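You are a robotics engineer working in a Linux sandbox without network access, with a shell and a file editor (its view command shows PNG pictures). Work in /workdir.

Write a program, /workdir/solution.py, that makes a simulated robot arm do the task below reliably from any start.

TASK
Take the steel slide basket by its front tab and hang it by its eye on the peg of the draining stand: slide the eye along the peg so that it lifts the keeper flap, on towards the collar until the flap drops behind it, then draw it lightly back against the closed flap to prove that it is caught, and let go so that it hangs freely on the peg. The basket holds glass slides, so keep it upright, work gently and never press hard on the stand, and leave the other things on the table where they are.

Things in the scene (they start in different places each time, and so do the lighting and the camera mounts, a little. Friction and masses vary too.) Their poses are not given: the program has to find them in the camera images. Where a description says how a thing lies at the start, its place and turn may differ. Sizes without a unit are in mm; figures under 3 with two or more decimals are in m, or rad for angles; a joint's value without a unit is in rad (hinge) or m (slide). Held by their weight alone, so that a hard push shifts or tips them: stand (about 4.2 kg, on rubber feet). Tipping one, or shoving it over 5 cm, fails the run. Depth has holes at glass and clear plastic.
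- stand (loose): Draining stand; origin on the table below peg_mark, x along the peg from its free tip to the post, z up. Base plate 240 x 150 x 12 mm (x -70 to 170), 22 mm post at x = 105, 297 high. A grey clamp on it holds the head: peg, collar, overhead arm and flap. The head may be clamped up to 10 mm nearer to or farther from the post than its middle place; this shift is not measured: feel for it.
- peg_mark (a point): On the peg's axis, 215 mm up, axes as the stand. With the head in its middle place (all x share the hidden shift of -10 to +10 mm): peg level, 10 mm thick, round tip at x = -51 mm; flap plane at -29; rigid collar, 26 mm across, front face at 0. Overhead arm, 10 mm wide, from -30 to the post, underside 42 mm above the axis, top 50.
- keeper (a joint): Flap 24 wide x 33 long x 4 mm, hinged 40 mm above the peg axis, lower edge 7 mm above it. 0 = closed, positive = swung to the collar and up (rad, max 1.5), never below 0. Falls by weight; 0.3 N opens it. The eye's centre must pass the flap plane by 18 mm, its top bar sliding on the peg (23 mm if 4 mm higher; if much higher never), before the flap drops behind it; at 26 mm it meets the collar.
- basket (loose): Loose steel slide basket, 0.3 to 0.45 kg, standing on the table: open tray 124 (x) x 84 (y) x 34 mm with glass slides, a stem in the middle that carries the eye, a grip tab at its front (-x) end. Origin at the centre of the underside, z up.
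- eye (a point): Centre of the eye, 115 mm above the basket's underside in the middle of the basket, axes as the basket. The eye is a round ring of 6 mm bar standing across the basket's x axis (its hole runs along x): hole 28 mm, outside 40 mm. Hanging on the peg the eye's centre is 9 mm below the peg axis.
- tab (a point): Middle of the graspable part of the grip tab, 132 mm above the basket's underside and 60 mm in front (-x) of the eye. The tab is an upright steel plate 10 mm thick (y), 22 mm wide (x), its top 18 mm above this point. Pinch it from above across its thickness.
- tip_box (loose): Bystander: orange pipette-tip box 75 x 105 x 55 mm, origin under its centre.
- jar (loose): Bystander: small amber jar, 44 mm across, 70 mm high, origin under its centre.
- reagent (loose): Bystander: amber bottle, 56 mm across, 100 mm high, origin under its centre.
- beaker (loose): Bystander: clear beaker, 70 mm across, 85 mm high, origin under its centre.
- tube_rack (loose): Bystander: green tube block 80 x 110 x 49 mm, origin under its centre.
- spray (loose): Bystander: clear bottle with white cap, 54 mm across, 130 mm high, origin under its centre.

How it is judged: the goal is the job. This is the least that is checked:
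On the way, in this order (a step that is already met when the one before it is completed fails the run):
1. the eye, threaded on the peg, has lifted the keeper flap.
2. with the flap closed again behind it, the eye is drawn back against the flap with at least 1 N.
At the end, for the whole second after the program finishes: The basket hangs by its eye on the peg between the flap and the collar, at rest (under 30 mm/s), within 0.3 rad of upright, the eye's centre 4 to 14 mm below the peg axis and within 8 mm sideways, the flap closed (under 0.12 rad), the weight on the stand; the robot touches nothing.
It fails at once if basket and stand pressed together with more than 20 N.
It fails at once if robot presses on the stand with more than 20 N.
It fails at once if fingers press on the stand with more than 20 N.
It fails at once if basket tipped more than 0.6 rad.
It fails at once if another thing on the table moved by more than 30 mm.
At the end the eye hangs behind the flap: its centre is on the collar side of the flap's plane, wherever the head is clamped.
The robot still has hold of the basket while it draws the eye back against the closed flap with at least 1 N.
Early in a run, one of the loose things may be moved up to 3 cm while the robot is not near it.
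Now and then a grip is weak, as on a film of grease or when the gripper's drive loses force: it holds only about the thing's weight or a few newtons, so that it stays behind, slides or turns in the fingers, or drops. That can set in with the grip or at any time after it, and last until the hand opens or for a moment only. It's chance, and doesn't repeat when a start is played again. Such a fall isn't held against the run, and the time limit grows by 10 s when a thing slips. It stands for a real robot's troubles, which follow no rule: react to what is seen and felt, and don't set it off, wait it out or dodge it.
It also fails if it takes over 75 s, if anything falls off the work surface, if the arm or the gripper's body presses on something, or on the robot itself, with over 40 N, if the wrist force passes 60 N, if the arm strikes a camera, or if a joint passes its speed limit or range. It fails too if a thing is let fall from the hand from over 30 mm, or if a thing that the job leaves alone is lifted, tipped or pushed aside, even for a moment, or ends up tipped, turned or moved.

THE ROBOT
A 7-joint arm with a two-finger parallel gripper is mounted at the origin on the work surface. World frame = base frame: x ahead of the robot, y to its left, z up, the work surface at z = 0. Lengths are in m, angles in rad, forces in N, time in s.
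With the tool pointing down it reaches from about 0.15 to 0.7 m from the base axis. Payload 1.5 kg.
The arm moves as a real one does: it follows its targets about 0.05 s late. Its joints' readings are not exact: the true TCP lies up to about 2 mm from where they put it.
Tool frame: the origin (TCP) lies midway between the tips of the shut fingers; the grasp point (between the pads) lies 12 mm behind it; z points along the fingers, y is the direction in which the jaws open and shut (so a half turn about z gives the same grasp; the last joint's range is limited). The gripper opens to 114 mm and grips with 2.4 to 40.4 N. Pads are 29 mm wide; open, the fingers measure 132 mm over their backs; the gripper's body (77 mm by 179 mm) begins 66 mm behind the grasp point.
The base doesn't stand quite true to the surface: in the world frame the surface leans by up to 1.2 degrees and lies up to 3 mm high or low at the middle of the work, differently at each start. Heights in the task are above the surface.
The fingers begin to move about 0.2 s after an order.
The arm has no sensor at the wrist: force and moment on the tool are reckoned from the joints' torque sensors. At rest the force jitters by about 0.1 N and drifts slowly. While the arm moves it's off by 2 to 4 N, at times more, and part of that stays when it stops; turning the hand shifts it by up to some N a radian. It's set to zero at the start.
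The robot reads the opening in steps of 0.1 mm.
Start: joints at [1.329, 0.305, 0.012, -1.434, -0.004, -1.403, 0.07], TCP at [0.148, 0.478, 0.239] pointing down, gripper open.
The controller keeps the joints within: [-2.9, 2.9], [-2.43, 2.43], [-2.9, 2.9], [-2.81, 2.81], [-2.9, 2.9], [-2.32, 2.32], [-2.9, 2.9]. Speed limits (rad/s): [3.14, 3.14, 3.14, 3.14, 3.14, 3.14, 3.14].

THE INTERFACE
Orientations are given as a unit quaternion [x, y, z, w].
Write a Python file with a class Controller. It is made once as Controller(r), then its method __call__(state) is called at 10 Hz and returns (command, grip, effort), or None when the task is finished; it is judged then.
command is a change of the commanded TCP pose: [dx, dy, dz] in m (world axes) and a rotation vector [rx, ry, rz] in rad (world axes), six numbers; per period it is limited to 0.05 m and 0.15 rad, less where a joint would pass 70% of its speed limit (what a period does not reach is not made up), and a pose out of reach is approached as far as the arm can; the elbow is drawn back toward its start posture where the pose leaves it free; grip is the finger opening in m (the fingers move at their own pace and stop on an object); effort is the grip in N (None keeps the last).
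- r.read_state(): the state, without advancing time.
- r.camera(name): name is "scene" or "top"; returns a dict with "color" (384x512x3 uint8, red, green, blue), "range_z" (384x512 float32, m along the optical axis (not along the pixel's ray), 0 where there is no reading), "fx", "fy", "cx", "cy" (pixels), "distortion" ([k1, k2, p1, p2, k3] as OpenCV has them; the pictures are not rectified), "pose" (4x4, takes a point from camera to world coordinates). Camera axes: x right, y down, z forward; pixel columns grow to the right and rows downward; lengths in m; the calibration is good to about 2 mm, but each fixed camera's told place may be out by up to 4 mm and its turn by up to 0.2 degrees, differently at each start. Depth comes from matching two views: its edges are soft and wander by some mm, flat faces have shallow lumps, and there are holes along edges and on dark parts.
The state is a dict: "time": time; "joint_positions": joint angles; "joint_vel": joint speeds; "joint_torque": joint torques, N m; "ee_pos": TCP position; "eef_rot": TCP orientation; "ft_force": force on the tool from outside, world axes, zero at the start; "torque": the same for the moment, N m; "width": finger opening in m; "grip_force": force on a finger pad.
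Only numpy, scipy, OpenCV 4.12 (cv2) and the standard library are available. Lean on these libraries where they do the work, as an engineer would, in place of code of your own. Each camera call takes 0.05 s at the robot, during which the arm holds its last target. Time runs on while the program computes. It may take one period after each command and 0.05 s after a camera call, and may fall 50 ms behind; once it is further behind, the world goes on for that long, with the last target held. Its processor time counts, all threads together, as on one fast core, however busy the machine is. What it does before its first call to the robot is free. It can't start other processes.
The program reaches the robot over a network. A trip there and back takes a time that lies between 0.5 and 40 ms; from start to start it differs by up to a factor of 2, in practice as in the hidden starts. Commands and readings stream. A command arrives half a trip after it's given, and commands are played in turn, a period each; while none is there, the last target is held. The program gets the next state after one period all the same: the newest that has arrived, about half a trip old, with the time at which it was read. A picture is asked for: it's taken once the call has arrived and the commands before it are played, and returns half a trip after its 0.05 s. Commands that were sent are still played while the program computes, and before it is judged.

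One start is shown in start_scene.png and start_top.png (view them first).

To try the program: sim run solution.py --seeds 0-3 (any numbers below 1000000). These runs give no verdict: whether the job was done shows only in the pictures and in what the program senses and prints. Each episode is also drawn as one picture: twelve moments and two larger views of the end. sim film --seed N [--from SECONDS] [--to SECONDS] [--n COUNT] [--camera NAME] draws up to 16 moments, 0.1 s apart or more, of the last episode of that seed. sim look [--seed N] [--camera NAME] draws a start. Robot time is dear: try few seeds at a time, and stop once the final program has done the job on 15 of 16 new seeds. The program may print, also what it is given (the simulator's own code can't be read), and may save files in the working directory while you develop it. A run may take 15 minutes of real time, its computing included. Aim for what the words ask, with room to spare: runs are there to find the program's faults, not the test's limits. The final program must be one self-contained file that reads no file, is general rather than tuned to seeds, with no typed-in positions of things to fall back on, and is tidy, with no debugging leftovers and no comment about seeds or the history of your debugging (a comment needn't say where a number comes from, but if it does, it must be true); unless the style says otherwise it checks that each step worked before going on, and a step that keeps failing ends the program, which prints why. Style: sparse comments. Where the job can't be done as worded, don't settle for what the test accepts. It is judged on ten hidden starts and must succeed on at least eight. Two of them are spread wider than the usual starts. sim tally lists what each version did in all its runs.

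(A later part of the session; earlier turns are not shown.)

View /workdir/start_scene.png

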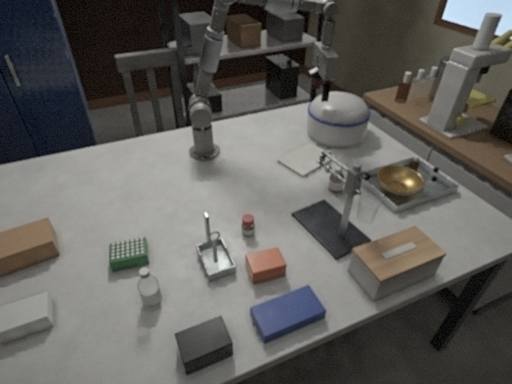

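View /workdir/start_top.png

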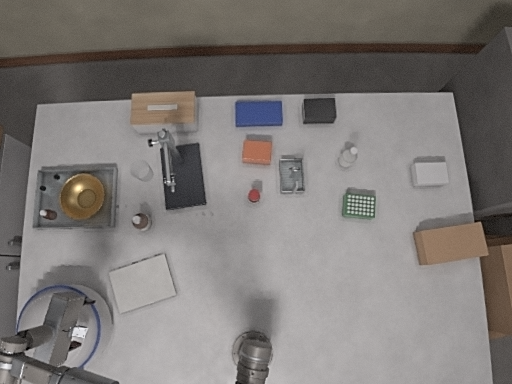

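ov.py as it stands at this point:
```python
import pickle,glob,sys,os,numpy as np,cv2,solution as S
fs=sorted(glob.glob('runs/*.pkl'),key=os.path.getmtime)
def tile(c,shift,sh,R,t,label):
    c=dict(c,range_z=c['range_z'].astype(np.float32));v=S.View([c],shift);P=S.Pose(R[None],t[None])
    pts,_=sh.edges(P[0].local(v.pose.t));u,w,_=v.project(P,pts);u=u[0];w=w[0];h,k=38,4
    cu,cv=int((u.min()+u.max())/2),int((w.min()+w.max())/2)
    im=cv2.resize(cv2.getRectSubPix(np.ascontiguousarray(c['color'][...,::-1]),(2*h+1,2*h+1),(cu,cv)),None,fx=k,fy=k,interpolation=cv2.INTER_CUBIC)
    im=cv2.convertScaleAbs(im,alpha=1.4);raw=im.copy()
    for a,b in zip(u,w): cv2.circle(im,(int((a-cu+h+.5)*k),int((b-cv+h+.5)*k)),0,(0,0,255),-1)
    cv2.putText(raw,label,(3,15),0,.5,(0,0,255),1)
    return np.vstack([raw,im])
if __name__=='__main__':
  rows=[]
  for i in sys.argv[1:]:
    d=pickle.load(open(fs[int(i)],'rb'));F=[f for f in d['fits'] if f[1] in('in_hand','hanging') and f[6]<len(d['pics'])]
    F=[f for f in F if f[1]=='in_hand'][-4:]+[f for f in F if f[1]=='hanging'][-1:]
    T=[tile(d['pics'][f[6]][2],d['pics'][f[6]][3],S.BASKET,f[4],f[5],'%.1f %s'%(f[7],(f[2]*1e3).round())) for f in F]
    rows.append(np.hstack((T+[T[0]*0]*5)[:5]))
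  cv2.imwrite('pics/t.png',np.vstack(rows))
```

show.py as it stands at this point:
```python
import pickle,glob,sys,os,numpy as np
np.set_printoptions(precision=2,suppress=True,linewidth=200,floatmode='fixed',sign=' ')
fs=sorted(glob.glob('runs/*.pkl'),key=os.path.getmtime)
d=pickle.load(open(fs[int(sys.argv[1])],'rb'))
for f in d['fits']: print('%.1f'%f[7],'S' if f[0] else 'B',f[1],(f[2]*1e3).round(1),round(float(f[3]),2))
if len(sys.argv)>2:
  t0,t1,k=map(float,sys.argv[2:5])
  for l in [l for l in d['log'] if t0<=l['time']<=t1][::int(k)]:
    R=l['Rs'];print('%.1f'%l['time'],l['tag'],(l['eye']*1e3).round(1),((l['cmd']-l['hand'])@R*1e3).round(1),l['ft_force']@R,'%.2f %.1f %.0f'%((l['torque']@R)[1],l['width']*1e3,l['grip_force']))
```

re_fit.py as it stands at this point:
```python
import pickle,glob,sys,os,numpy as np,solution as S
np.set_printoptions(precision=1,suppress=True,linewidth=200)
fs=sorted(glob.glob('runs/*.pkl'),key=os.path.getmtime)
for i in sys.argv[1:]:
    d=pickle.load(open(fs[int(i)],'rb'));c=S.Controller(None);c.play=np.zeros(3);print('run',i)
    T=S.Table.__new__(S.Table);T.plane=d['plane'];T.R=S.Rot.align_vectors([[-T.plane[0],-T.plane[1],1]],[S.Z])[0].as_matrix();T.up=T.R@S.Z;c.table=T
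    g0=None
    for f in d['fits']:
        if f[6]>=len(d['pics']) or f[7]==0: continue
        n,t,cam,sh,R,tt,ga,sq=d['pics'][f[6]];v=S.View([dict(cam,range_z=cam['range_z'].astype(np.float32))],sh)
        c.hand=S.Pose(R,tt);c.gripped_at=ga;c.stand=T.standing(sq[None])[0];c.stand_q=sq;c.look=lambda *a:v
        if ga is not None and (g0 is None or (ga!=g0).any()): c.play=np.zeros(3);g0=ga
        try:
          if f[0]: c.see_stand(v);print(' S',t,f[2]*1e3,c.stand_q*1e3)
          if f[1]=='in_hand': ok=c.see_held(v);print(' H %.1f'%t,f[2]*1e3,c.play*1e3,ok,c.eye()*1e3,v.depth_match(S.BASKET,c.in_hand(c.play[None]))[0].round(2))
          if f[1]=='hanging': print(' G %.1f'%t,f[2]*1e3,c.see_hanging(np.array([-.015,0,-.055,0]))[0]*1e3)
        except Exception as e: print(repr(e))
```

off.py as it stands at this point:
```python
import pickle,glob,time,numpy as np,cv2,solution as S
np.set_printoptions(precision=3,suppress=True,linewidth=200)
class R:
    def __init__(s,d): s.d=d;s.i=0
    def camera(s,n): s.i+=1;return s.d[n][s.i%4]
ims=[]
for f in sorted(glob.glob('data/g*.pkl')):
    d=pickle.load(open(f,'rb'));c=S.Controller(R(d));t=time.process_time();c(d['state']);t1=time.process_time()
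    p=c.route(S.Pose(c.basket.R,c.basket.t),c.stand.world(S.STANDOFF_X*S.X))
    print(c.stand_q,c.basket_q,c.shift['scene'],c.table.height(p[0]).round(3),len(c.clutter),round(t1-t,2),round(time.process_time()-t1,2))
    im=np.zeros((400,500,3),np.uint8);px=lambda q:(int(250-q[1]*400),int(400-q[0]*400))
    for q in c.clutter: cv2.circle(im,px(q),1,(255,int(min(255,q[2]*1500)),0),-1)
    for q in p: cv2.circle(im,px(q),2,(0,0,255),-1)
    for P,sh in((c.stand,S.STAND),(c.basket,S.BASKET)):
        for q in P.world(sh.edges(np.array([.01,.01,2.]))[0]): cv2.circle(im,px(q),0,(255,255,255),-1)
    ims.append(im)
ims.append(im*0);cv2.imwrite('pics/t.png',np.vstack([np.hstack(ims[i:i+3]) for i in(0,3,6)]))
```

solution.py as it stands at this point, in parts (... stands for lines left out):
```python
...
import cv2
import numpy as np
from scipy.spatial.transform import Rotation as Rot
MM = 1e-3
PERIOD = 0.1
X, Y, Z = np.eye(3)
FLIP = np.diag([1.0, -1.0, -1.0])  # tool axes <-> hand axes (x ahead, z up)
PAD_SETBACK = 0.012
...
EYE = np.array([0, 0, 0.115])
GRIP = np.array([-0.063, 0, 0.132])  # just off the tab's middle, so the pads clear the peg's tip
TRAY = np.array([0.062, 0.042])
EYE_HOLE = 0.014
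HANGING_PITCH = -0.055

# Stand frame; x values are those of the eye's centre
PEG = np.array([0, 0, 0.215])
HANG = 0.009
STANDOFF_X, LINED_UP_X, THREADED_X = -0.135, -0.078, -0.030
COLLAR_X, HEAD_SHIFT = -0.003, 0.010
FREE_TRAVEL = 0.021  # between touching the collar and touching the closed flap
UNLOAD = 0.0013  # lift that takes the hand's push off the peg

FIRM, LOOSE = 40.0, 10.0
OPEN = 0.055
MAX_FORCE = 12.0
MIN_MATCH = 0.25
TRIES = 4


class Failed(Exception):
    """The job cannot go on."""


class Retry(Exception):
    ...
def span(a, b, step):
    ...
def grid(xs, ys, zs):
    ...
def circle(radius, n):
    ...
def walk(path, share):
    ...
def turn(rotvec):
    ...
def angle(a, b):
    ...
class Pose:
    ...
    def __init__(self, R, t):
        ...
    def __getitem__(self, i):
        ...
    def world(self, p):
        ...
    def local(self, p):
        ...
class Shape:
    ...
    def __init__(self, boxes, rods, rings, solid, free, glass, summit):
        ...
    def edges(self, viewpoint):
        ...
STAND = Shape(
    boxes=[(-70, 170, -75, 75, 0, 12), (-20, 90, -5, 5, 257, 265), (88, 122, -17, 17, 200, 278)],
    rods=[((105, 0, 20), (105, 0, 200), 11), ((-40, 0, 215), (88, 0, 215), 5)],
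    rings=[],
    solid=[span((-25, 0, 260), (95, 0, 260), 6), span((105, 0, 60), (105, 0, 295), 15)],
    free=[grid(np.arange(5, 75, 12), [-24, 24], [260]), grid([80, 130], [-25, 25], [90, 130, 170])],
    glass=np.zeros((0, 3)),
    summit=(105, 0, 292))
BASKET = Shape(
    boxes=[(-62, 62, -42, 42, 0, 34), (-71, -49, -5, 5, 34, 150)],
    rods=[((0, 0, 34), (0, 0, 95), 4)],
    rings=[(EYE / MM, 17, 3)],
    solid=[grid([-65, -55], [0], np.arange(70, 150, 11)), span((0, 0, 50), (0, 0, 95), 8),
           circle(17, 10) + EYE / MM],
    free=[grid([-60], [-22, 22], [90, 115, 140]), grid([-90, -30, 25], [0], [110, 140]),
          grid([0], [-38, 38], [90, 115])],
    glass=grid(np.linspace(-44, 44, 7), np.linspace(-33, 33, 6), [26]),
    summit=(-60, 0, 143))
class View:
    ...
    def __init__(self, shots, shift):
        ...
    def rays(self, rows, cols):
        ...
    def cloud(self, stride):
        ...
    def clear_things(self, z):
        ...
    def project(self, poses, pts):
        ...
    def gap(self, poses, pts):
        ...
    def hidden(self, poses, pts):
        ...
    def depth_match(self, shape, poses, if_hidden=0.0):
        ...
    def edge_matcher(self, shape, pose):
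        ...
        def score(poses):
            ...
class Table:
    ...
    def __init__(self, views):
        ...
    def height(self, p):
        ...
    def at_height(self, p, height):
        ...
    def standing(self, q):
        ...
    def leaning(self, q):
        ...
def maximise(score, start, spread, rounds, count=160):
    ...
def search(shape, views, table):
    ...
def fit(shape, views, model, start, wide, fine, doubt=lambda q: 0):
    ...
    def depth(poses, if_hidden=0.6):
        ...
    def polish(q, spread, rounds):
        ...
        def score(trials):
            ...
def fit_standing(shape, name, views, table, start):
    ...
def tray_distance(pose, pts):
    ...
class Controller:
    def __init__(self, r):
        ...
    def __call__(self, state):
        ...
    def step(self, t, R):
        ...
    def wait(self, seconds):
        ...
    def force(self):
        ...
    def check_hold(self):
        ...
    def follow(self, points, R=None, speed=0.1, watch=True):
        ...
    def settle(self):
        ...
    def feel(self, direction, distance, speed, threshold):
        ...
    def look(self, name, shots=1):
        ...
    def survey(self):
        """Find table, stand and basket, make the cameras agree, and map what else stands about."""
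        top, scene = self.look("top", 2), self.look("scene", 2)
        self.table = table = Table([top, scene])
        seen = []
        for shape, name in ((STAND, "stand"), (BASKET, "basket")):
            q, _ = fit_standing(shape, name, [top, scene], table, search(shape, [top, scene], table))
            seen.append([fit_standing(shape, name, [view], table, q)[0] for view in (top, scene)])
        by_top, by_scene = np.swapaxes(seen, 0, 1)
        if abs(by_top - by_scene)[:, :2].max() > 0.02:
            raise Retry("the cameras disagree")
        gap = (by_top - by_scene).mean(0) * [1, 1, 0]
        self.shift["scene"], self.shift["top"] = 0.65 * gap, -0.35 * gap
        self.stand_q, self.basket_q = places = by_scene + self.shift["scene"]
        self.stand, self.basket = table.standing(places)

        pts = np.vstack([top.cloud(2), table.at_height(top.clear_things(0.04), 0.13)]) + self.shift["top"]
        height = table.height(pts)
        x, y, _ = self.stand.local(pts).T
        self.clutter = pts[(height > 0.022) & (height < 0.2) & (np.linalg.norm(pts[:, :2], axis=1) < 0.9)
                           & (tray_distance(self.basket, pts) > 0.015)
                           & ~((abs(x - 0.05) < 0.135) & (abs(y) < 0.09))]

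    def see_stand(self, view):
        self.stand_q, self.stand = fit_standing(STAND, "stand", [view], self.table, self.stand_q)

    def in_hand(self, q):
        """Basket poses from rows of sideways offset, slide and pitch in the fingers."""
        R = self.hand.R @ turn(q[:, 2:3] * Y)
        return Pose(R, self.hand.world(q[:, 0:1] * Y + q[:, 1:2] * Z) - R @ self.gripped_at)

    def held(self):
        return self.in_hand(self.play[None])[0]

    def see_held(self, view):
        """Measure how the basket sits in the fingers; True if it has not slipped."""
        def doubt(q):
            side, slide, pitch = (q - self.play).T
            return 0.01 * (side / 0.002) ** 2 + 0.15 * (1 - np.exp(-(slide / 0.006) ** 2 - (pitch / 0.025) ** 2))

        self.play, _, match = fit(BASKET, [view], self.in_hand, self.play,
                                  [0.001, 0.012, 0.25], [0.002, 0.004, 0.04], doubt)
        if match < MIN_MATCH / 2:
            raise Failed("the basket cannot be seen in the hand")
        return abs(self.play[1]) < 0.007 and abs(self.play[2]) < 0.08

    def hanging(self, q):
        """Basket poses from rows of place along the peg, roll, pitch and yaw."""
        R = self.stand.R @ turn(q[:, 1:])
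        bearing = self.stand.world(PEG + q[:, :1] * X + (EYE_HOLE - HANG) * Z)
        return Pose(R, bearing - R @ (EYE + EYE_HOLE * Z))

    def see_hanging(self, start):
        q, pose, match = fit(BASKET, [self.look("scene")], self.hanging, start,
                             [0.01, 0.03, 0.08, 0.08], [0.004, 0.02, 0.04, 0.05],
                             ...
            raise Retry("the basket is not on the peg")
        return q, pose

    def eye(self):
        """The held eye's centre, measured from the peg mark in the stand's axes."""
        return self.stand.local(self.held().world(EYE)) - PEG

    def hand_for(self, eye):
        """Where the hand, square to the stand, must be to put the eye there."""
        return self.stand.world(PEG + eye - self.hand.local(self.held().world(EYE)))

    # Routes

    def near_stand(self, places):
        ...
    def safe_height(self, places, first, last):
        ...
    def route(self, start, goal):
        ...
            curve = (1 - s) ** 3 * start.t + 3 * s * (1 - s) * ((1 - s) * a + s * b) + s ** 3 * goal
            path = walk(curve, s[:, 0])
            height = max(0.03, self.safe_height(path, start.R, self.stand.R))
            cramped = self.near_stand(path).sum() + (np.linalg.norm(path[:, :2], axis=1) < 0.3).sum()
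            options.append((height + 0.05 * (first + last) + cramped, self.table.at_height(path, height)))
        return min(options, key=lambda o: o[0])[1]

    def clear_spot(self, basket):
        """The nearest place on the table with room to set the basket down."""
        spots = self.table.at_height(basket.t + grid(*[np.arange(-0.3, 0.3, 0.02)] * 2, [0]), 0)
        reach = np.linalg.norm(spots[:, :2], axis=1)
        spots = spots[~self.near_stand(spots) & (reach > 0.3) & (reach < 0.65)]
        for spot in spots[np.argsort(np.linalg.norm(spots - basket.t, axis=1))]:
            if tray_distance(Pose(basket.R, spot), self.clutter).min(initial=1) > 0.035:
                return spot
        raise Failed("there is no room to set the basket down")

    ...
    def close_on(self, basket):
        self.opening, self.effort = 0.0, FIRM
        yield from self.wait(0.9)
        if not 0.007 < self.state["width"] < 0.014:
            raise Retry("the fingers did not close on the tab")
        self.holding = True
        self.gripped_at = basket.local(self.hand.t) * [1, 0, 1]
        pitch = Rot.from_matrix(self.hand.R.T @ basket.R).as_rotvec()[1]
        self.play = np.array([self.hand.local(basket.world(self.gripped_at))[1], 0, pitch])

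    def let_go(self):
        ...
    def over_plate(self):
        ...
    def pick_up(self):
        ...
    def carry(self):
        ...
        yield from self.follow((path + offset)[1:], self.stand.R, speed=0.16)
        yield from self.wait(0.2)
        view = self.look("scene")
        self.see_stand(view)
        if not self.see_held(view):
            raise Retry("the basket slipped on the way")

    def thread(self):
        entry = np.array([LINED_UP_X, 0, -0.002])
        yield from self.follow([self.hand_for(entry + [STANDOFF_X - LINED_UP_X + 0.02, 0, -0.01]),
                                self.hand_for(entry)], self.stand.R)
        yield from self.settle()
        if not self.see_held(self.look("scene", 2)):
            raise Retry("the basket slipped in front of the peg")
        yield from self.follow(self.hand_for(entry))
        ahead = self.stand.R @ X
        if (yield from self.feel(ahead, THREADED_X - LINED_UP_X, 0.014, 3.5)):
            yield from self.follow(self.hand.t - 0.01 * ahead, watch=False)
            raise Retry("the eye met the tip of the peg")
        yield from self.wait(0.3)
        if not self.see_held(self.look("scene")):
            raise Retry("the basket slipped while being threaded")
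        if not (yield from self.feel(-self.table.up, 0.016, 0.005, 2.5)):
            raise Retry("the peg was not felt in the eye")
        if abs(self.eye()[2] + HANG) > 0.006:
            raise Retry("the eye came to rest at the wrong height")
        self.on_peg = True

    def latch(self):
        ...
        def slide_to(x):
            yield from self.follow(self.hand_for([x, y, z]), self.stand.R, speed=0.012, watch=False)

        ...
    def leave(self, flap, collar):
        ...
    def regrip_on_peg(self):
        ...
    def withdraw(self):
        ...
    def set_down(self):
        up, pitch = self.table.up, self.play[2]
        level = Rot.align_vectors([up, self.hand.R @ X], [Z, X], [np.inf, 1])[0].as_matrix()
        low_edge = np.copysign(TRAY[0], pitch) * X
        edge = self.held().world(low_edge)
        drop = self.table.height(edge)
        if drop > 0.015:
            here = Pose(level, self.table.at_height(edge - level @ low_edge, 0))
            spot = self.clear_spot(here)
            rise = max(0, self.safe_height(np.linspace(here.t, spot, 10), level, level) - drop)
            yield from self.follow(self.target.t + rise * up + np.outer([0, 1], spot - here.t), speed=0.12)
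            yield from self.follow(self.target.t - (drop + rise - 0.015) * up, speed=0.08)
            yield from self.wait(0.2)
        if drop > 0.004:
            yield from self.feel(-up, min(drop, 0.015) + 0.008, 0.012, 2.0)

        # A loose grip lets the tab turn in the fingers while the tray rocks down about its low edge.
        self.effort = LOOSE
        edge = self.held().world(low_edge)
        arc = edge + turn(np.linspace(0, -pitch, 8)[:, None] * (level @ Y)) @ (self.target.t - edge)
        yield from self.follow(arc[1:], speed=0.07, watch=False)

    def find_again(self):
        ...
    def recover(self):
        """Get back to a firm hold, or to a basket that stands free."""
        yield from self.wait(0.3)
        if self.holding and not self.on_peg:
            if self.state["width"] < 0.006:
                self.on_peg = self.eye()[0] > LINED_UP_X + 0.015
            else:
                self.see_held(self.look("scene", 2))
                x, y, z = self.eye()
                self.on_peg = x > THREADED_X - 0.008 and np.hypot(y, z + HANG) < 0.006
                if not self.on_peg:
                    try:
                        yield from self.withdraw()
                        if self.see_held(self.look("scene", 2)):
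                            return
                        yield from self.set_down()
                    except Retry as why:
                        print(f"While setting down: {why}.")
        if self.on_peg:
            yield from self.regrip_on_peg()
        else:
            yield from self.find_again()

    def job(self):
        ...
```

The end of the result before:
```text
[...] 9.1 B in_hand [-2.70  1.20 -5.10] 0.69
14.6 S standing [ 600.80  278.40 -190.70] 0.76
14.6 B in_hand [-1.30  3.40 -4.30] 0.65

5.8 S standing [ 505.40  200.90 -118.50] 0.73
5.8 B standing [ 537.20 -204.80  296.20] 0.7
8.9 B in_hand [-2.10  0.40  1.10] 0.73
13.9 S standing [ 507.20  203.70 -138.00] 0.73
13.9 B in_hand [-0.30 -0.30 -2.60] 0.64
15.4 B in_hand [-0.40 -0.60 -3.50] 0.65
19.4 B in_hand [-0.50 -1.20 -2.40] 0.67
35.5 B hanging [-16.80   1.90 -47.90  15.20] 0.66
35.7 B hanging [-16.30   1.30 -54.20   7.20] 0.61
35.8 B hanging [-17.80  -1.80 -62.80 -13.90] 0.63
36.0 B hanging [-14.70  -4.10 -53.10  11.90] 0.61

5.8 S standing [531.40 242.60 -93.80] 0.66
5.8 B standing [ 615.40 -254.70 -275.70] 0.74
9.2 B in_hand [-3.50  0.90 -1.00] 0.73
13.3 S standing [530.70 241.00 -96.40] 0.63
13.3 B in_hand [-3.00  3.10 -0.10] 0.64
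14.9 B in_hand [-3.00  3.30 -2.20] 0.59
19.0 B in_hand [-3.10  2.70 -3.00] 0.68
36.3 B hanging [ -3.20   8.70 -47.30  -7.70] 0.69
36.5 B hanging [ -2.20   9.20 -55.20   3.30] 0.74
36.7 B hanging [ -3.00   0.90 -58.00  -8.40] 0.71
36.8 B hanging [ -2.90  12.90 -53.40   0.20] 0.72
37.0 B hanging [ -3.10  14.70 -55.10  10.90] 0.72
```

```bash
cd /workdir; python3 ov.py 0 1 3; python3 show.py 1 12 20 1 | tr -s ' ' | tail -30;  python3 show.py 0 6.4 9 1 | tr -s ' ' | tail -22; sim film --seed 4 --from 12.5 --to 16.2 --n 12
```

View /workdir/pics/t.png

```text
12.7 carry/follow [-112.10 -281.80 83.60] [-6.50 40.00 -3.30] [-0.70 3.03 -2.65] 0.36 9.8 40
12.8 carry/follow [-118.20 -256.80 83.60] [-4.30 39.70 -3.30] [ 0.99 3.21 -2.69] 0.04 9.8 40
12.9 carry/follow [-124.50 -231.80 82.70] [-1.50 38.60 -2.60] [ 1.06 4.01 -3.11] 0.07 9.8 40
13.0 carry/follow [-128.30 -205.70 83.00] [-0.40 36.30 -2.80] [ 0.80 2.83 -4.37] 0.03 9.8 40
13.1 carry/follow [-131.80 -180.80 83.10] [ 0.80 34.30 -2.90] [ 1.05 2.97 -3.30] 0.05 9.8 40
13.2 carry/follow [-134.20 -159.00 83.20] [ 1.30 33.30 -3.00] [ 1.04 4.16 -2.10] 0.09 9.8 40
13.3 carry/follow [-136.50 -137.10 83.20] [ 2.10 31.50 -3.00] [ 1.67 3.55 -3.01] -0.04 9.8 40
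13.4 carry/follow [-138.20 -116.30 83.30] [ 2.60 29.50 -3.10] [ 1.58 4.18 -2.99] -0.04 9.8 40
13.5 carry/follow [-139.50 -96.80 83.40] [ 3.10 27.20 -3.10] [ 0.97 3.26 -2.93] 0.06 9.8 40
13.6 carry/follow [-140.40 -78.60 83.40] [ 3.40 24.70 -3.20] [ 0.58 3.93 -2.95] 0.11 9.8 40
13.7 carry/follow [-140.10 -61.80 83.10] [ 2.70 21.60 -2.90] [ 1.25 3.53 -3.53] -0.00 9.8 40
13.8 carry/follow [-139.90 -47.10 82.50] [ 2.20 18.60 -2.40] [ 1.47 4.48 -2.89] -0.01 9.8 40
13.9 carry/follow [-139.60 -34.20 81.90] [ 1.90 15.40 -1.90] [ 1.34 3.63 -2.88] 0.02 9.8 40
14.0 carry/follow [-139.70 -23.20 81.60] [ 1.90 12.10 -1.60] [ 2.45 2.92 -3.07] -0.17 9.8 40
14.1 carry/follow [-140.10 -13.50 81.40] [ 2.40 8.10 -1.40] [ 0.82 3.29 -2.69] 0.10 9.8 40
14.2 carry/follow [-139.90 -7.10 81.40] [ 2.10 5.10 -1.40] [ 0.91 4.19 -3.91] 0.02 9.8 40
14.3 carry/follow [-139.50 -3.30 81.40] [ 1.70 2.30 -1.40] [ 0.84 2.62 -4.09] 0.02 9.8 40
14.4 carry/wait [-139.20 -1.10 81.50] [ 1.50 0.30 -1.40] [ 0.40 4.21 -3.58] 0.11 9.8 40
14.5 carry/wait [-138.90 -1.30 81.70] [ 1.10 0.20 -1.60] [ 1.22 4.36 -3.41] -0.02 9.8 40
14.6 thread/follow [-136.60 -3.70 83.90] [ 1.50 0.40 -3.30] [ 1.34 3.67 -2.78] -0.00 9.8 40
14.8 thread/follow [-136.80 -3.40 83.50] [ 2.80 0.40 -7.80] [ 1.35 3.47 -2.49] 0.00 9.8 40
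14.9 thread/follow [-135.10 -2.30 82.30] [ 2.90 -0.80 -14.20] [ 2.01 2.76 -1.81] -0.09 9.8 40
15.0 thread/follow [-133.70 -1.30 76.20] [ 3.70 -0.80 -18.50] [ 0.86 2.63 -2.50] 0.09 9.8 40
15.1 thread/follow [-132.20 -2.00 66.00] [ 4.90 -0.10 -20.90] [ 1.79 3.90 -2.39] -0.05 9.8 40
15.2 thread/follow [-129.90 -1.80 53.90] [ 5.60 0.30 -22.80] [ 0.11 4.19 -3.85] 0.13 9.8 40
15.3 thread/follow [-127.20 -1.40 40.50] [ 6.00 0.40 -24.00] [-0.15 3.69 -0.89] 0.32 9.8 40
15.4 thread/follow [-124.10 -0.90 26.20] [ 6.10 0.50 -24.40] [ 1.69 3.97 -1.43] 0.00 9.8 40
15.5 thread/follow [-120.90 -0.40 11.40] [ 6.10 0.50 -23.30] [ 1.27 2.79 -2.20] 0.03 9.8 40
15.6 thread/follow [-117.70 -0.60 1.50] [ 0.00 0.00 0.00] [-4.49 0.26 20.86] 1.11 9.8 40
15.7 [-112.80 -1.00 2.10] [-4.80 -0.00 -0.10] [ 0.13 4.10 3.51] 0.37 9.8 40
0.0 S standing [ 496.60 -147.80 -49.50] 0.55
0.0 S standing [ 492.80 -147.10 -51.30] 0.71
0.0 S standing [ 497.80 -148.60 -44.90] 0.56
0.0 B standing [ 569.90 253.40 4.30] 0.63
0.0 B standing [ 563.30 253.80 5.70] 0.67
0.0 B standing [ 569.70 253.70 7.90] 0.67
4.2 S standing [ 494.90 -149.80 -32.60] 0.62
4.2 B standing [ 567.40 254.10 2.90] 0.65
7.3 B in_hand [ 1.40 9.30 362.10] 0.53
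6.4 pick_up/follow [ 59.30 405.40 -100.00] [-0.50 3.60 0.50] [-0.69 -3.02 -2.65] 0.02 9.6 40
6.5 pick_up/follow [ 59.50 405.80 -99.60] [-0.70 3.30 3.60] [ 0.17 -3.24 -3.55] -0.09 9.6 40
6.6 pick_up/follow [ 60.40 406.40 -98.00] [-1.50 2.90 7.20] [ 3.18 -1.93 -3.18] -0.52 9.7 25
6.7 pick_up/follow [ 58.70 405.80 -94.50] [ 0.10 3.50 9.00] [ 2.89 -3.32 -2.89] -0.46 9.7 25
6.8 pick_up/follow [ 59.10 406.20 -88.10] [-0.20 3.20 7.70] [ 1.20 -1.47 -3.35] -0.30 9.7 25
6.9 pick_up/follow [ 59.40 406.60 -82.10] [-0.60 2.90 5.30] [ 1.88 -3.06 -3.48] -0.22 9.5 40
7.0 pick_up/follow [ 56.30 406.10 -78.60] [ 2.30 3.60 2.40] [-1.64 -2.91 -2.92] 0.42 9.5 40
7.1 pick_up/wait [ 58.50 405.70 -75.50] [ 0.30 3.50 -0.40] [ 0.55 -3.14 -2.83] 0.01 9.5 40
7.2 pick_up/wait [ 60.30 406.60 -74.00] [-1.40 2.80 -1.50] [ 0.69 -3.43 -2.30] 0.09 9.5 40
7.3 [ 48.80 403.70 -86.10] [-0.30 3.20 -1.40] [ 0.64 -1.21 -2.29] 0.11 9.5 40
picture: /workdir/pics/part_2_4.png
```

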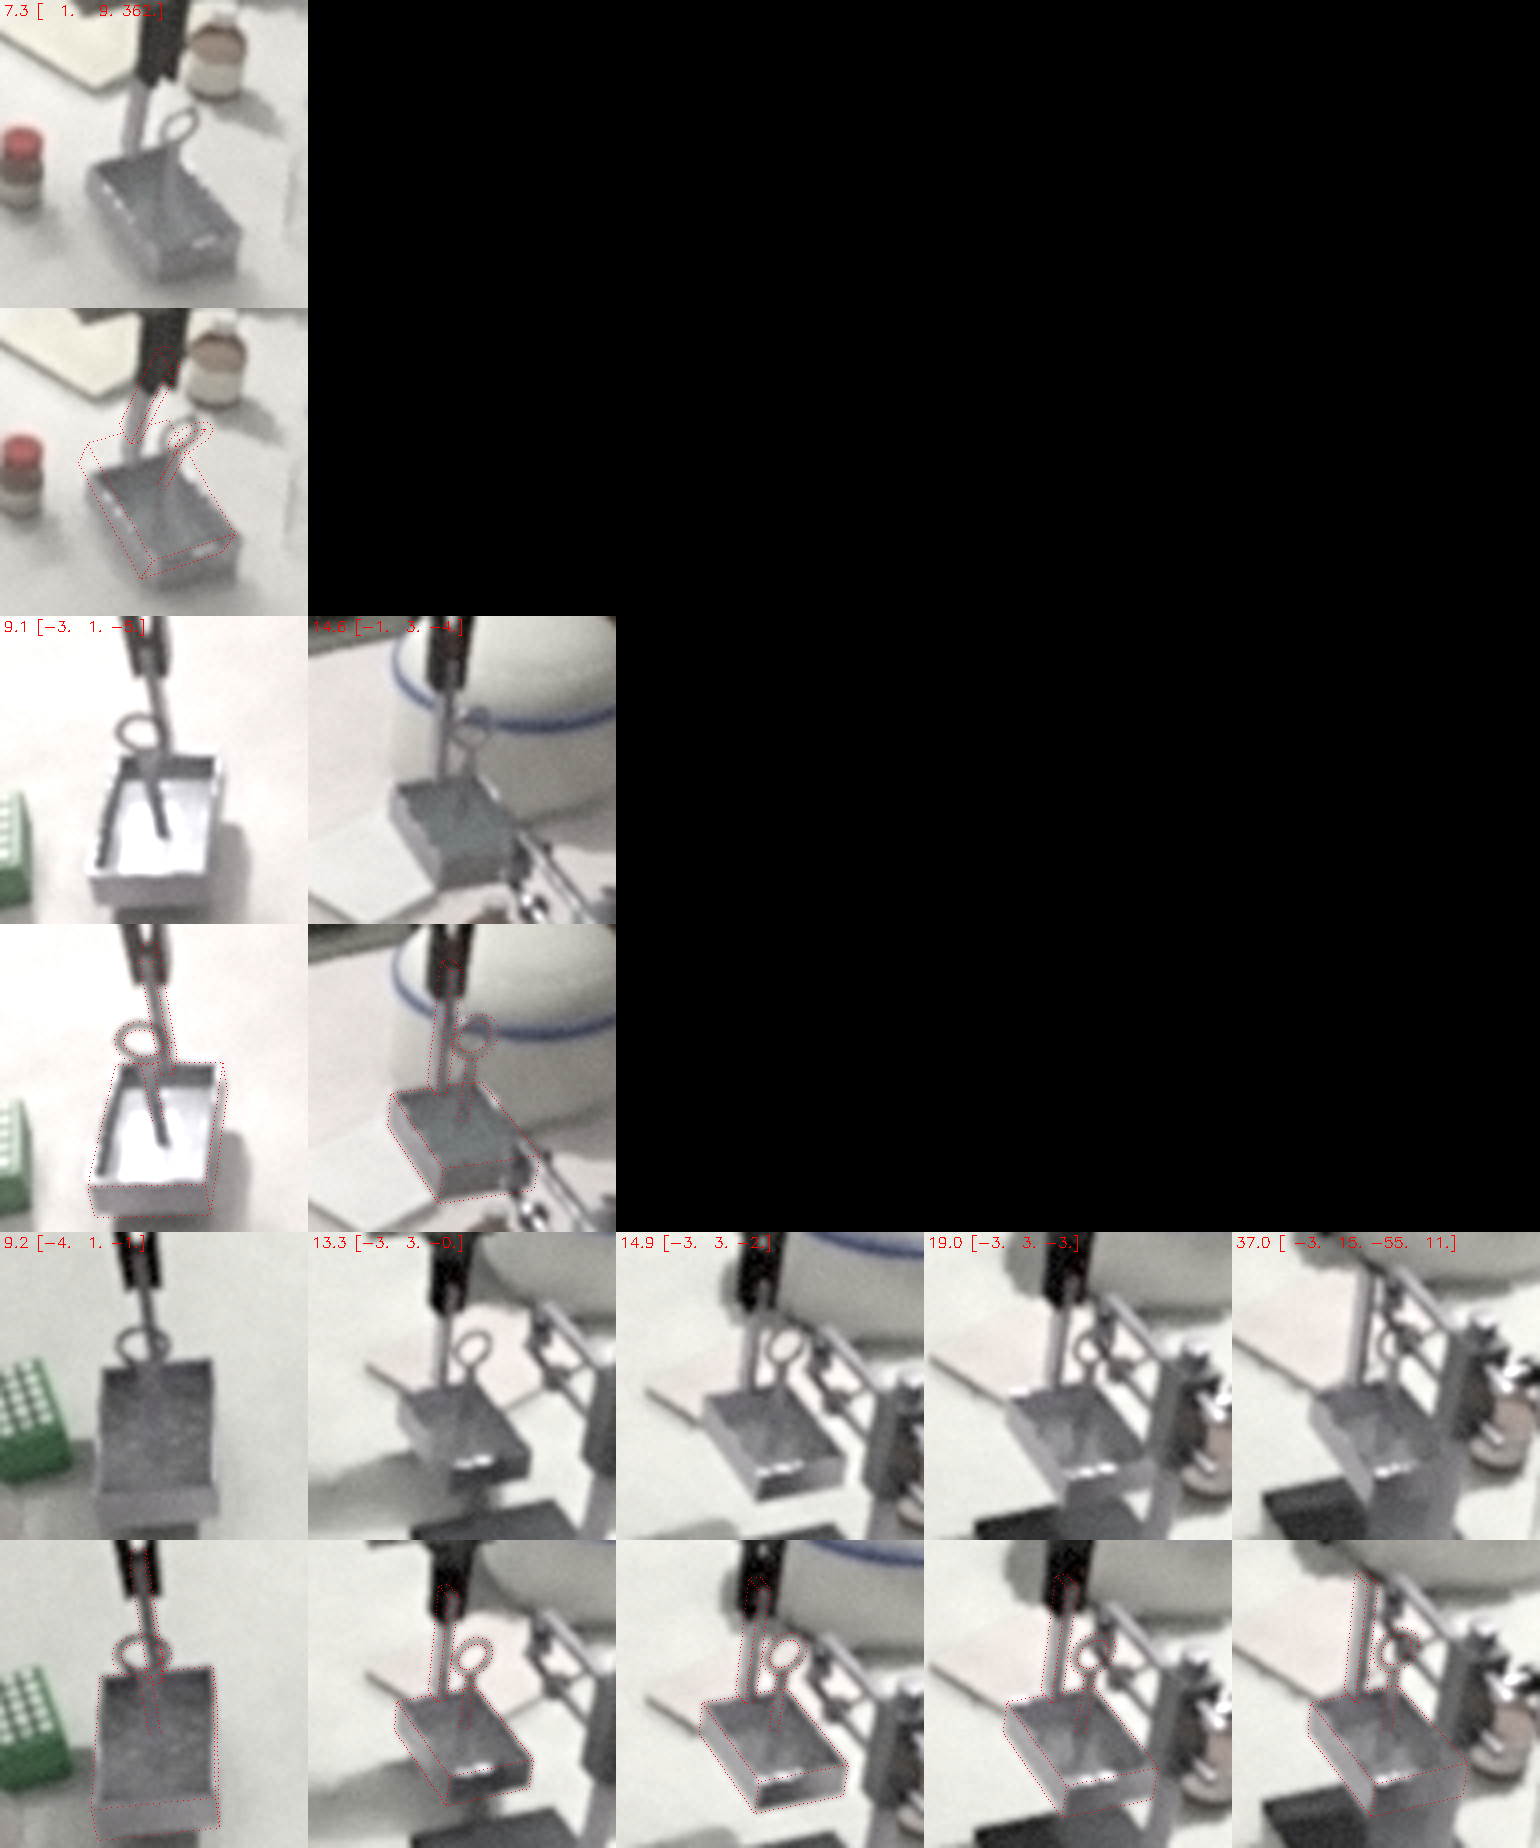

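```bash
cd /workdir; cat > v8.py <<'E'
import pickle,glob,numpy as np,cv2,solution as S
class R:
    def __init__(s,d): s.d=d;s.i=0
    def camera(s,n): s.i+=1;return s.d[n][s.i%4]
ims=[]
for k in(4,5,2):
    d=pickle.load(open(sorted(glob.glob('data/g*.pkl'))[k],'rb'));c=S.Controller(R(d));c(d['state'])
    row=[]
    for n in('top','scene'):
        v=c.look(n,2);T=S.Table([v]);p=v.cloud(1);h=T.height(p);q=c.stand.local(p)
        im=np.zeros((500,500,3),np.uint8);px=lambda q:(int(350-q[1]*2000),int(50-q[0]*2000))
        lut=cv2.applyColorMap(np.arange(256,dtype=np.uint8)[None],cv2.COLORMAP_TURBO)[0]
        m=(h>.02)&(h<.14)&(abs(q[:,0]+.1)<.13)&(abs(q[:,1]-.05)<.13)
        for i in np.nonzero(m)[0][np.argsort(h[m])]: cv2.circle(im,px(q[i]),3,lut[int(h[i]/.12*255)%256].tolist(),-1)
        if n=='top':
            for a in c.stand.local(v.clear_things(.04)): cv2.circle(im,px(a),1,(255,255,255),-1)
        m&=q[:,0]<-.03;print(n,np.sort(h[m])[-30::4].round(3), q[m][h[m]>.085].mean(0).round(3),q[m][h[m]>.085].min(0).round(3))
        cv2.rectangle(im,px([-.14,.042]),px([-.016,-.042]),(0,255,0));cv2.rectangle(im,px([-.07,.075]),px([.17,-.075]),(255,255,255));row.append(im)
    ims.append(np.vstack(row))
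cv2.imwrite('pics/t.png',np.hstack(ims))
E
python3 v8.py
```

View /workdir/pics/t.png

View /workdir/pics/part_2_4.png

```text
top [0.097 0.097 0.098 0.099 0.1   0.101 0.101 0.103] [-0.163  0.055  0.096] [-0.176  0.044  0.088]
scene [0.088 0.089 0.091 0.093 0.094 0.096 0.107 0.137] [-0.157  0.066  0.099] [-0.188  0.045  0.087]
top [0.093 0.094 0.094 0.095 0.096 0.097 0.098 0.099] [-0.06   0.164  0.093] [-0.072  0.154  0.085]
scene [0.079 0.103 0.107 0.112 0.117 0.124 0.132 0.137] [-0.132  0.109  0.119] [-0.204  0.057  0.089]
/workdir/v8.py:17: RuntimeWarning: Mean of empty slice.
  m&=q[:,0]<-.03;print(n,np.sort(h[m])[-30::4].round(3), q[m][h[m]>.085].mean(0).round(3),q[m][h[m]>.085].min(0).round(3))
numpy/_core/_methods.py:136: RuntimeWarning: invalid value encountered in divide
  ret = um.true_divide(
Traceback (most recent call last):
  File "/workdir/v8.py", line 17, in <module>
    m&=q[:,0]<-.03;print(n,np.sort(h[m])[-30::4].round(3), q[m][h[m]>.085].mean(0).round(3),q[m][h[m]>.085].min(0).round(3))
                                                                                            ~~~~~~~~~~~~~~~~~~~^^^
ValueError: zero-size array to reduction operation minimum which has no identity
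```

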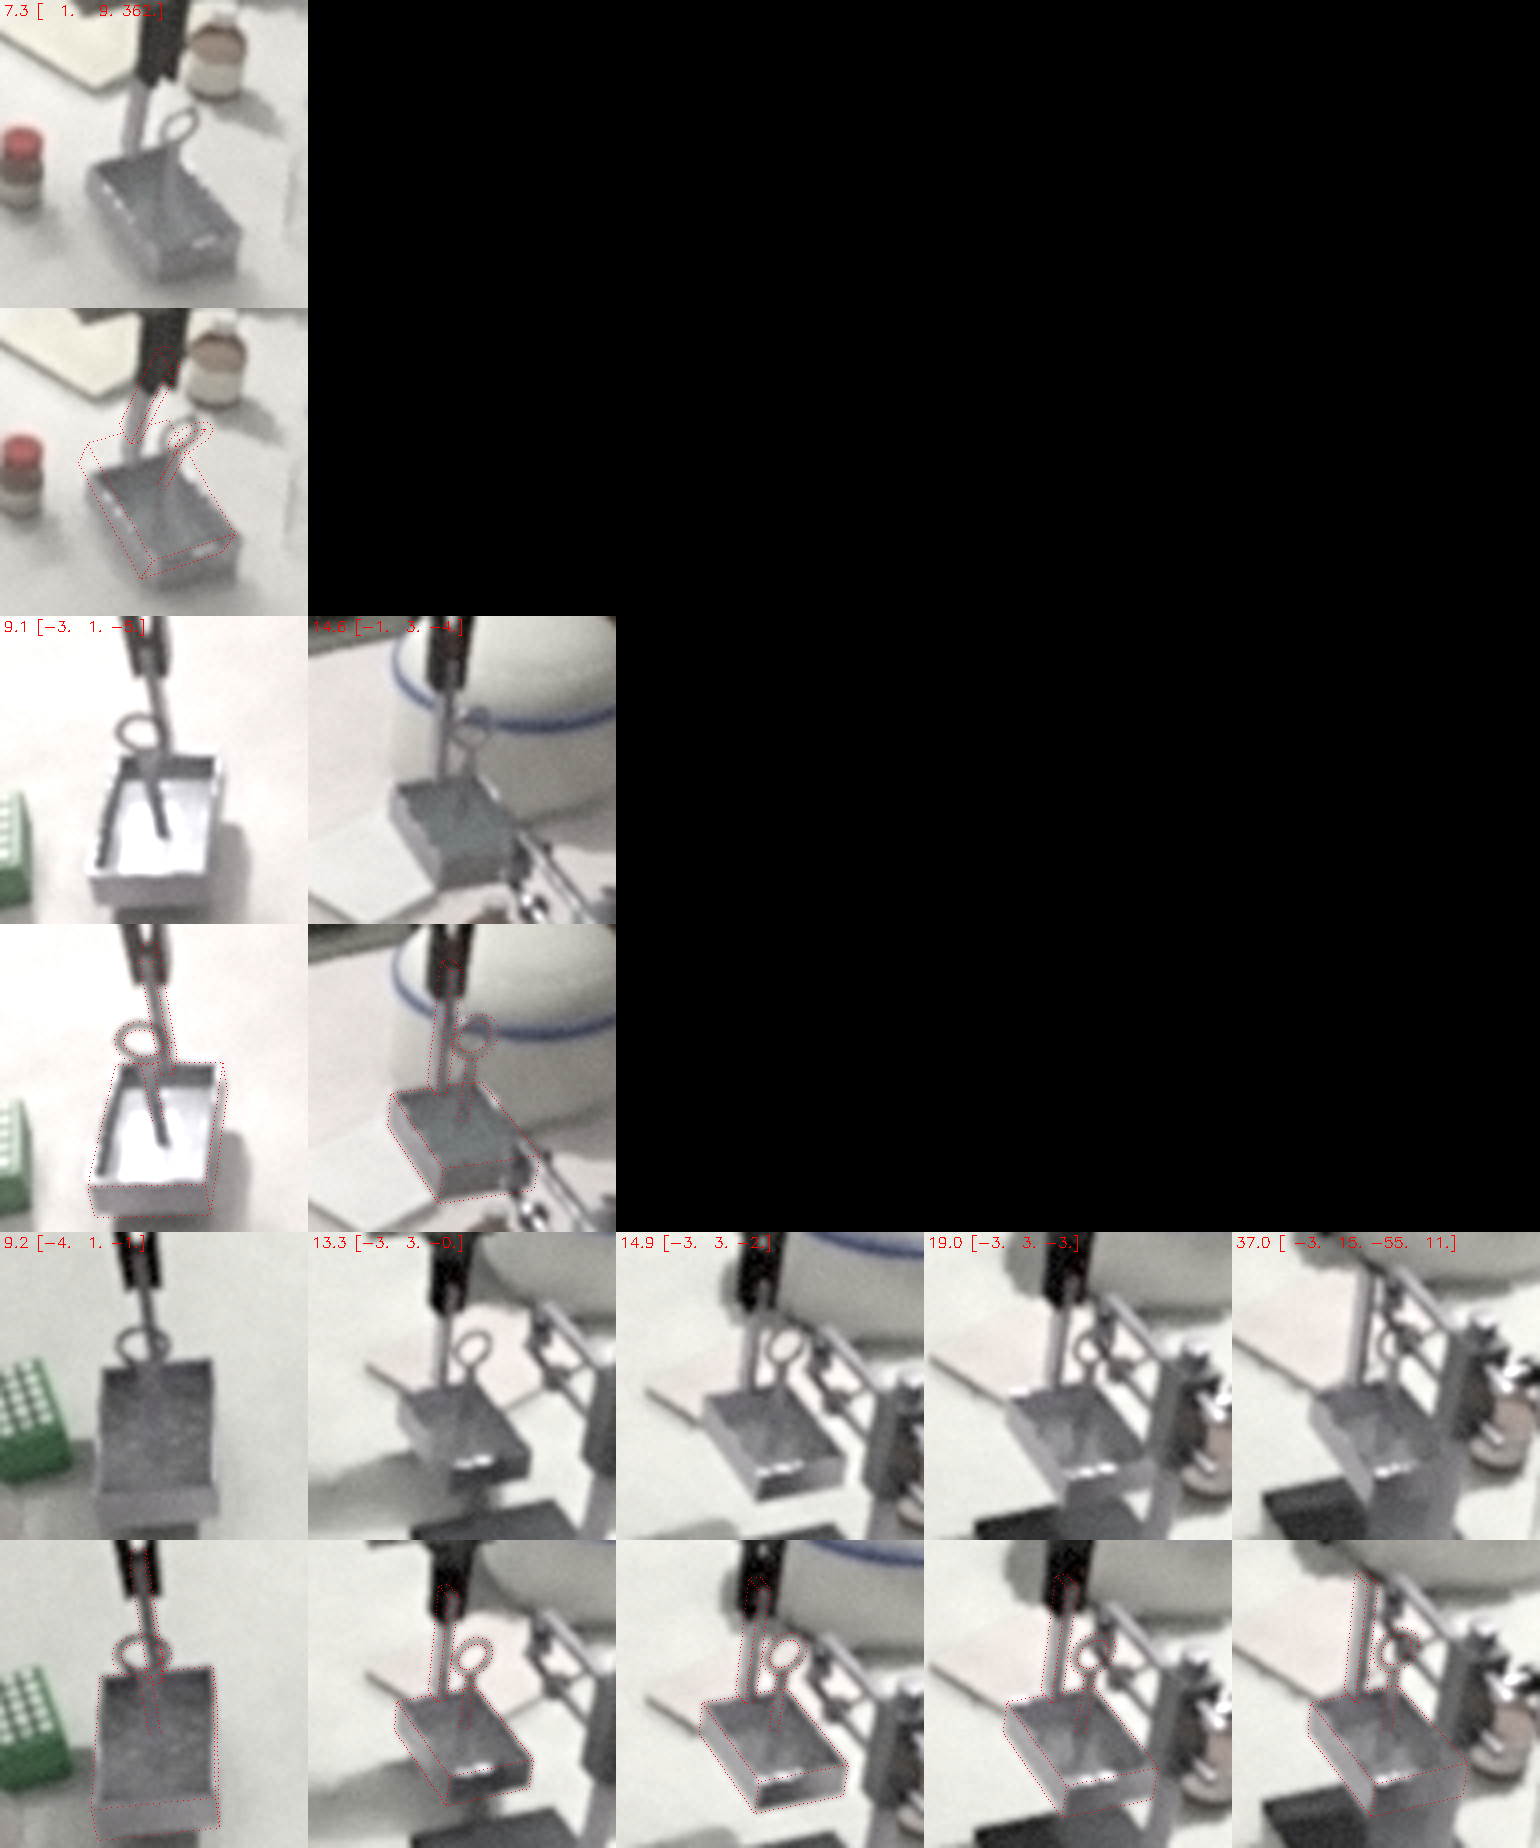

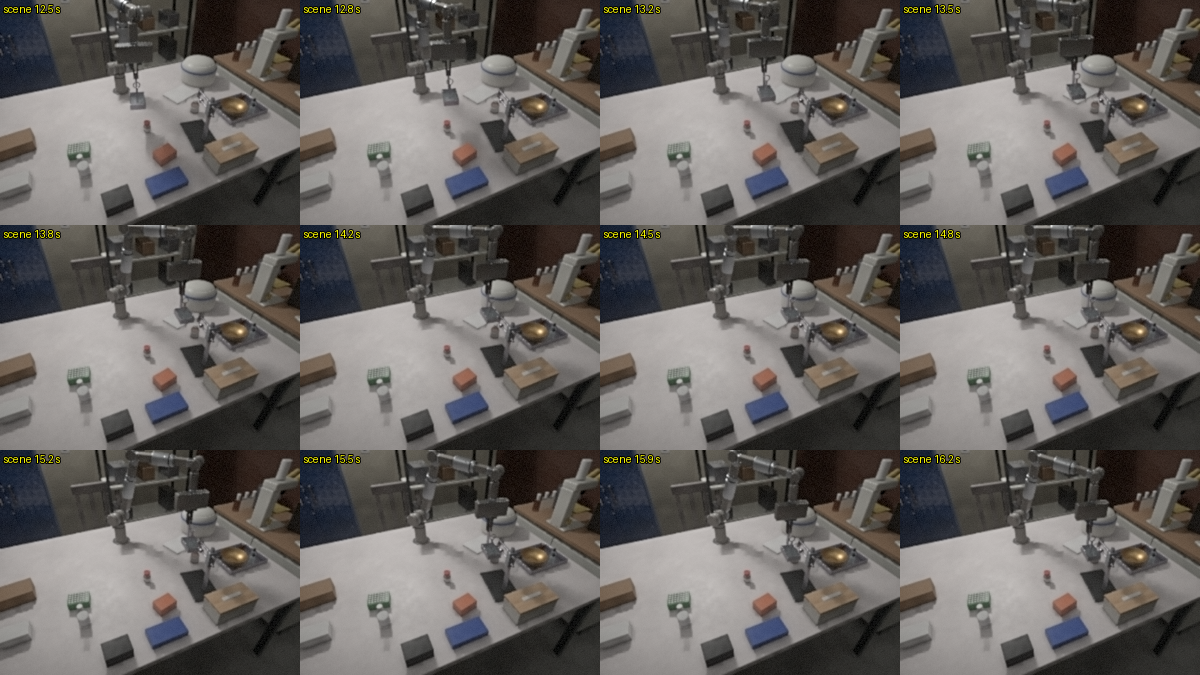

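```bash
cd /workdir; python3 - <<'E'
s=open('solution.py').read()
def rep(a,b):
    global s
    assert s.count(a)==1,(s.count(a),a)
    s=s.replace(a,b)
def between(a,b,new):
    global s
    i=s.index(a);j=s.index(b,i);s=s[:i]+new+s[j:]
between("        pts = np.vstack([top.cloud(2)","        x, y, _ = self.stand.local(pts).T",'''        solid, clear = top.cloud(2), top.clear_things(CLEAR_HEIGHT / 2)
        height = np.r_[Table([top]).height(solid), np.full(len(clear), CLEAR_HEIGHT)]
        pts = table.at_height(np.vstack([solid, clear]) + self.shift["top"], height)
''')
rep("MIN_MATCH = 0.25\n","MIN_MATCH = 0.25\nCLEAR_HEIGHT = 0.085  # assumed for things that leave holes in the depth picture\n")
between("    def in_hand(","    def hanging(",'''    def in_hand(self, q):
        """Basket poses from rows of x, y, z shift and pitch in the fingers."""
        R = self.hand.R @ turn(q[:, 3:] * Y)
        return Pose(R, self.hand.world(q[:, :3]) - R @ self.gripped_at)

    def held(self):
        return self.in_hand(self.play[None])[0]

    def see_held(self, view):
        """Measure how the basket sits in the fingers; True if it has not slipped."""
        def doubt(q):
            x, y, z, pitch = (q - self.play).T
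            slipped = 1 - np.exp(-(x / 0.002) ** 2 - (z / 0.006) ** 2 - (pitch / 0.025) ** 2)
            poses = self.in_hand(q)
            lowest = self.table.height(poses.t) - TRAY[0] * abs(poses.R[:, :, 0] @ self.table.up)
            return 0.15 * slipped + 0.01 * ((y / 0.002) ** 2 + (x / 0.01) ** 2 + (np.minimum(lowest, 0) / 0.002) ** 2)

        self.play, _, match = fit(BASKET, [view], self.in_hand, self.play,
                                  [0.008, 0.001, 0.012, 0.25], [0.003, 0.002, 0.004, 0.04], doubt)
        if match < MIN_MATCH / 2:
            raise Failed("the basket cannot be seen in the hand")
        return np.all(abs(self.play[[0, 2, 3]]) < [0.005, 0.007, 0.08])

''')
rep("self.play = np.array([self.hand.local(basket.world(self.gripped_at))[1], 0, pitch])","self.play = np.array([0, self.hand.local(basket.world(self.gripped_at))[1], 0, pitch])")
rep("self.table.up, self.play[2]","self.table.up, self.play[3]")
between("    def hand_for(","    # Routes",'''    def hand_for(self, eye, R):
        """Where the hand, turned to R, must be to put the eye there."""
        return self.stand.world(PEG + eye) - R @ self.hand.local(self.held().world(EYE))

''')
rep('''    def clear_spot(''','''    def approach_turn(self):
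        """The hand's turn for threading: square to the stand, unless the tray would graze something."""
        eyes = np.vstack([span(self.eye(), ENTRY, 0.01), span(ENTRY, [THREADED_X, 0, ENTRY[2]], 0.006)])
        shares = np.minimum(np.arange(len(eyes)) / len(span(self.eye(), ENTRY, 0.01)), 1)
        options = []
        for yaw, pitch, _ in grid([0, -0.15, 0.15, -0.3, 0.3], [0, 0.1, 0.2], [0]):
            room = 0.015
            for eye, share in zip(eyes, shares):
                R = self.stand.R @ turn(share * (yaw * Z + pitch * Y))
                tray = Pose(R, self.stand.world(PEG + eye) - R @ EYE)
                below = np.maximum(-tray.local(self.clutter)[:, 2], 0)
                room = np.hypot(tray_distance(tray, self.clutter), below).min(initial=room)
            options.append((room - 0.01 * abs(yaw) - 0.02 * pitch, room, R))
        _, room, R = max(options, key=lambda option: option[0])
        if room < 0.002:
            raise Failed("something tall stands in front of the peg")
        return R

    def clear_spot(''')
rep("STANDOFF_X, LINED_UP_X, THREADED_X = -0.135, -0.078, -0.030\n","STANDOFF_X, THREADED_X = -0.135, -0.030\nENTRY = np.array([-0.075, 0, -0.001])\n")
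between("    def thread(","        if not (yield from self.feel(-self.table.up, 0.016",'''    def thread(self):
        R = self.approach_turn()
        yield from self.follow(self.hand_for(ENTRY, R), R, speed=0.07)
        yield from self.settle()
        if not self.see_held(self.look("scene", 2)):
            raise Retry("the basket slipped in front of the peg")
        yield from self.follow(self.hand_for(ENTRY, R), R)
        ahead = self.stand.R @ X
        if (yield from self.feel(ahead, THREADED_X - ENTRY[0], 0.014, 3.5)):
            yield from self.follow(self.hand.t - 0.01 * ahead, watch=False)
            raise Retry("the eye met the tip of the peg")
        yield from self.follow(self.hand_for([THREADED_X, 0, ENTRY[2]], self.stand.R), self.stand.R, speed=0.02)
        yield from self.wait(0.2)
        if not self.see_held(self.look("scene")):
            raise Retry("the basket slipped while being threaded")
''')
rep("self.hand_for([x, y, z]), self.stand.R,","self.hand_for([x, y, z], self.stand.R), self.stand.R,")
rep("LINED_UP_X + 0.015","ENTRY[0] + 0.015")
rep("arc[1:], speed=0.07, watch=False)","arc[1:], speed=0.06)")
rep("(drop + rise - 0.015) * up, speed=0.08)","max(0, drop + rise - 0.02) * up, speed=0.08)")
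rep("min(drop, 0.015) + 0.008, 0.012","min(drop, 0.02) + 0.012, 0.012")
open('solution.py','w').write(s)
E
sed -i 's/np.zeros(3)/np.zeros(4)/g' re_fit.py; python3 re_fit.py 0 1 2 3 | grep -v ' G '; OMP_NUM_THREADS=1 python3 off.py
cat > v9.py <<'E'
import sys;sys.argv=['x','0']
exec(open('re_fit.py').read())
import cv2;from ov import tile
b=c.held();cv2.imwrite('pics/t.png',cv2.resize(tile(cam,sh,S.BASKET,b.R,b.t,''),None,fx=1.5,fy=1.5));print(T.height(b.world(S.TRAY[0]*S.X))*1e3)
E
python3 v9.py
```

View /workdir/pics/t.png

```text
run 0
 S 4.1583 [ 494.9 -149.8  -32.6] [ 494.3 -149.5  -36.4]
 H 7.3 [  1.4   9.3 362.1] [-21.9  -0.7 -15.7  54.3] False [ 36.4 401.2 -93.4] 0.71
run 1
 S 5.7167 [ 602.7  275.8 -180.3] [ 602.6  275.8 -178.4]
 H 9.1 [-2.7  1.2 -5.1] [-0.2 -2.5  1.  -4.9] True [  49.4 -513.8  -73.3] 0.68
 S 14.5917 [ 600.8  278.4 -190.7] [ 600.9  278.3 -190.2]
 H 14.6 [-1.3  3.4 -4.3] [-0.5 -2.8  3.6 -8.8] True [-139.4   -1.5   84.3] 0.64
run 2
 S 5.8083 [ 505.4  200.9 -118.5] [ 503.8  200.7 -103.4]
 H 8.9 [-2.1  0.4  1.1] [-0.  -1.8  0.2 -1. ] True [  80.2 -399.8  -74.3] 0.72
 S 13.8917 [ 507.2  203.7 -138. ] [ 506.9  203.3 -135.5]
 H 13.9 [-0.3 -0.3 -2.6] [ 0.  -0.  -0.3 -4.2] True [-135.6    5.1   26.1] 0.64
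 H 15.4 [-0.4 -0.6 -3.5] [-0.1  0.9 -0.4 -5. ] True [-77.2  -0.2  -1.4] 0.68
 H 19.4 [-0.5 -1.2 -2.4] [-0.1 -0.5 -0.8 -4.4] True [-27.8  -3.   -2. ] 0.67
run 3
 S 5.7583 [531.4 242.6 -93.8] [531.4 242.8 -99.6]
 H 9.2 [-3.5  0.9 -1. ] [-0.2 -3.5  0.7 -1.2] True [ 130.4 -491.1  -73.6] 0.72
 S 13.3167 [530.7 241.  -96.4] [530.7 241.  -96.4]
 H 13.3 [-3.   3.1 -0.1] [-0.3 -3.   2.8 -1.8] True [-137.2    2.5  -66.1] 0.64
 H 14.9 [-3.   3.3 -2.2] [-0.4 -1.9  3.5 -2.4] True [-78.1   0.3  -0.8] 0.61
 H 19.0 [-3.1  2.7 -3. ] [-0.4 -2.8  2.3 -3.5] True [-29.4  -1.3  -2.9] 0.68
[ 0.614 -0.196 -0.2  ] [ 0.647  0.212 -0.098] [0.003 0.001 0.   ] 0.03 3345 3.19 0.08
[ 0.592 -0.15  -0.159] [ 0.619  0.287 -0.212] [ 0.003 -0.     0.   ] 0.126 3217 3.16 0.06
[0.524 0.168 0.025] [ 0.627 -0.15  -0.264] [ 0.    -0.001 -0.   ] 0.086 3281 3.35 0.06
[0.559 0.125 0.173] [ 0.6   -0.245 -0.15 ] [-0.004  0.005  0.   ] 0.03 3255 2.61 0.05
[ 0.602  0.277 -0.184] [ 0.567 -0.251 -0.39 ] [-0.001 -0.001 -0.   ] 0.153 3226 3.34 0.04
[ 0.531  0.243 -0.091] [ 0.596 -0.24  -0.287] [-0. -0.  0.] 0.03 3262 2.48 0.06
[ 0.484  0.195 -0.136] [ 0.537 -0.205  0.287] [-0.004 -0.001  0.   ] 0.121 3276 2.49 0.05
[ 0.494 -0.148 -0.042] [0.566 0.254 0.01 ] [-0.004  0.001 -0.   ] 0.12 3462 2.26 0.06
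run 0
 S 4.1583 [ 494.9 -149.8  -32.6] [ 494.3 -149.5  -36.4]
 H 7.3 [  1.4   9.3 362.1] [-21.9  -0.7 -15.7  54.3] False [ 36.4 401.2 -93.4] 0.71
3.4318969229437806
```

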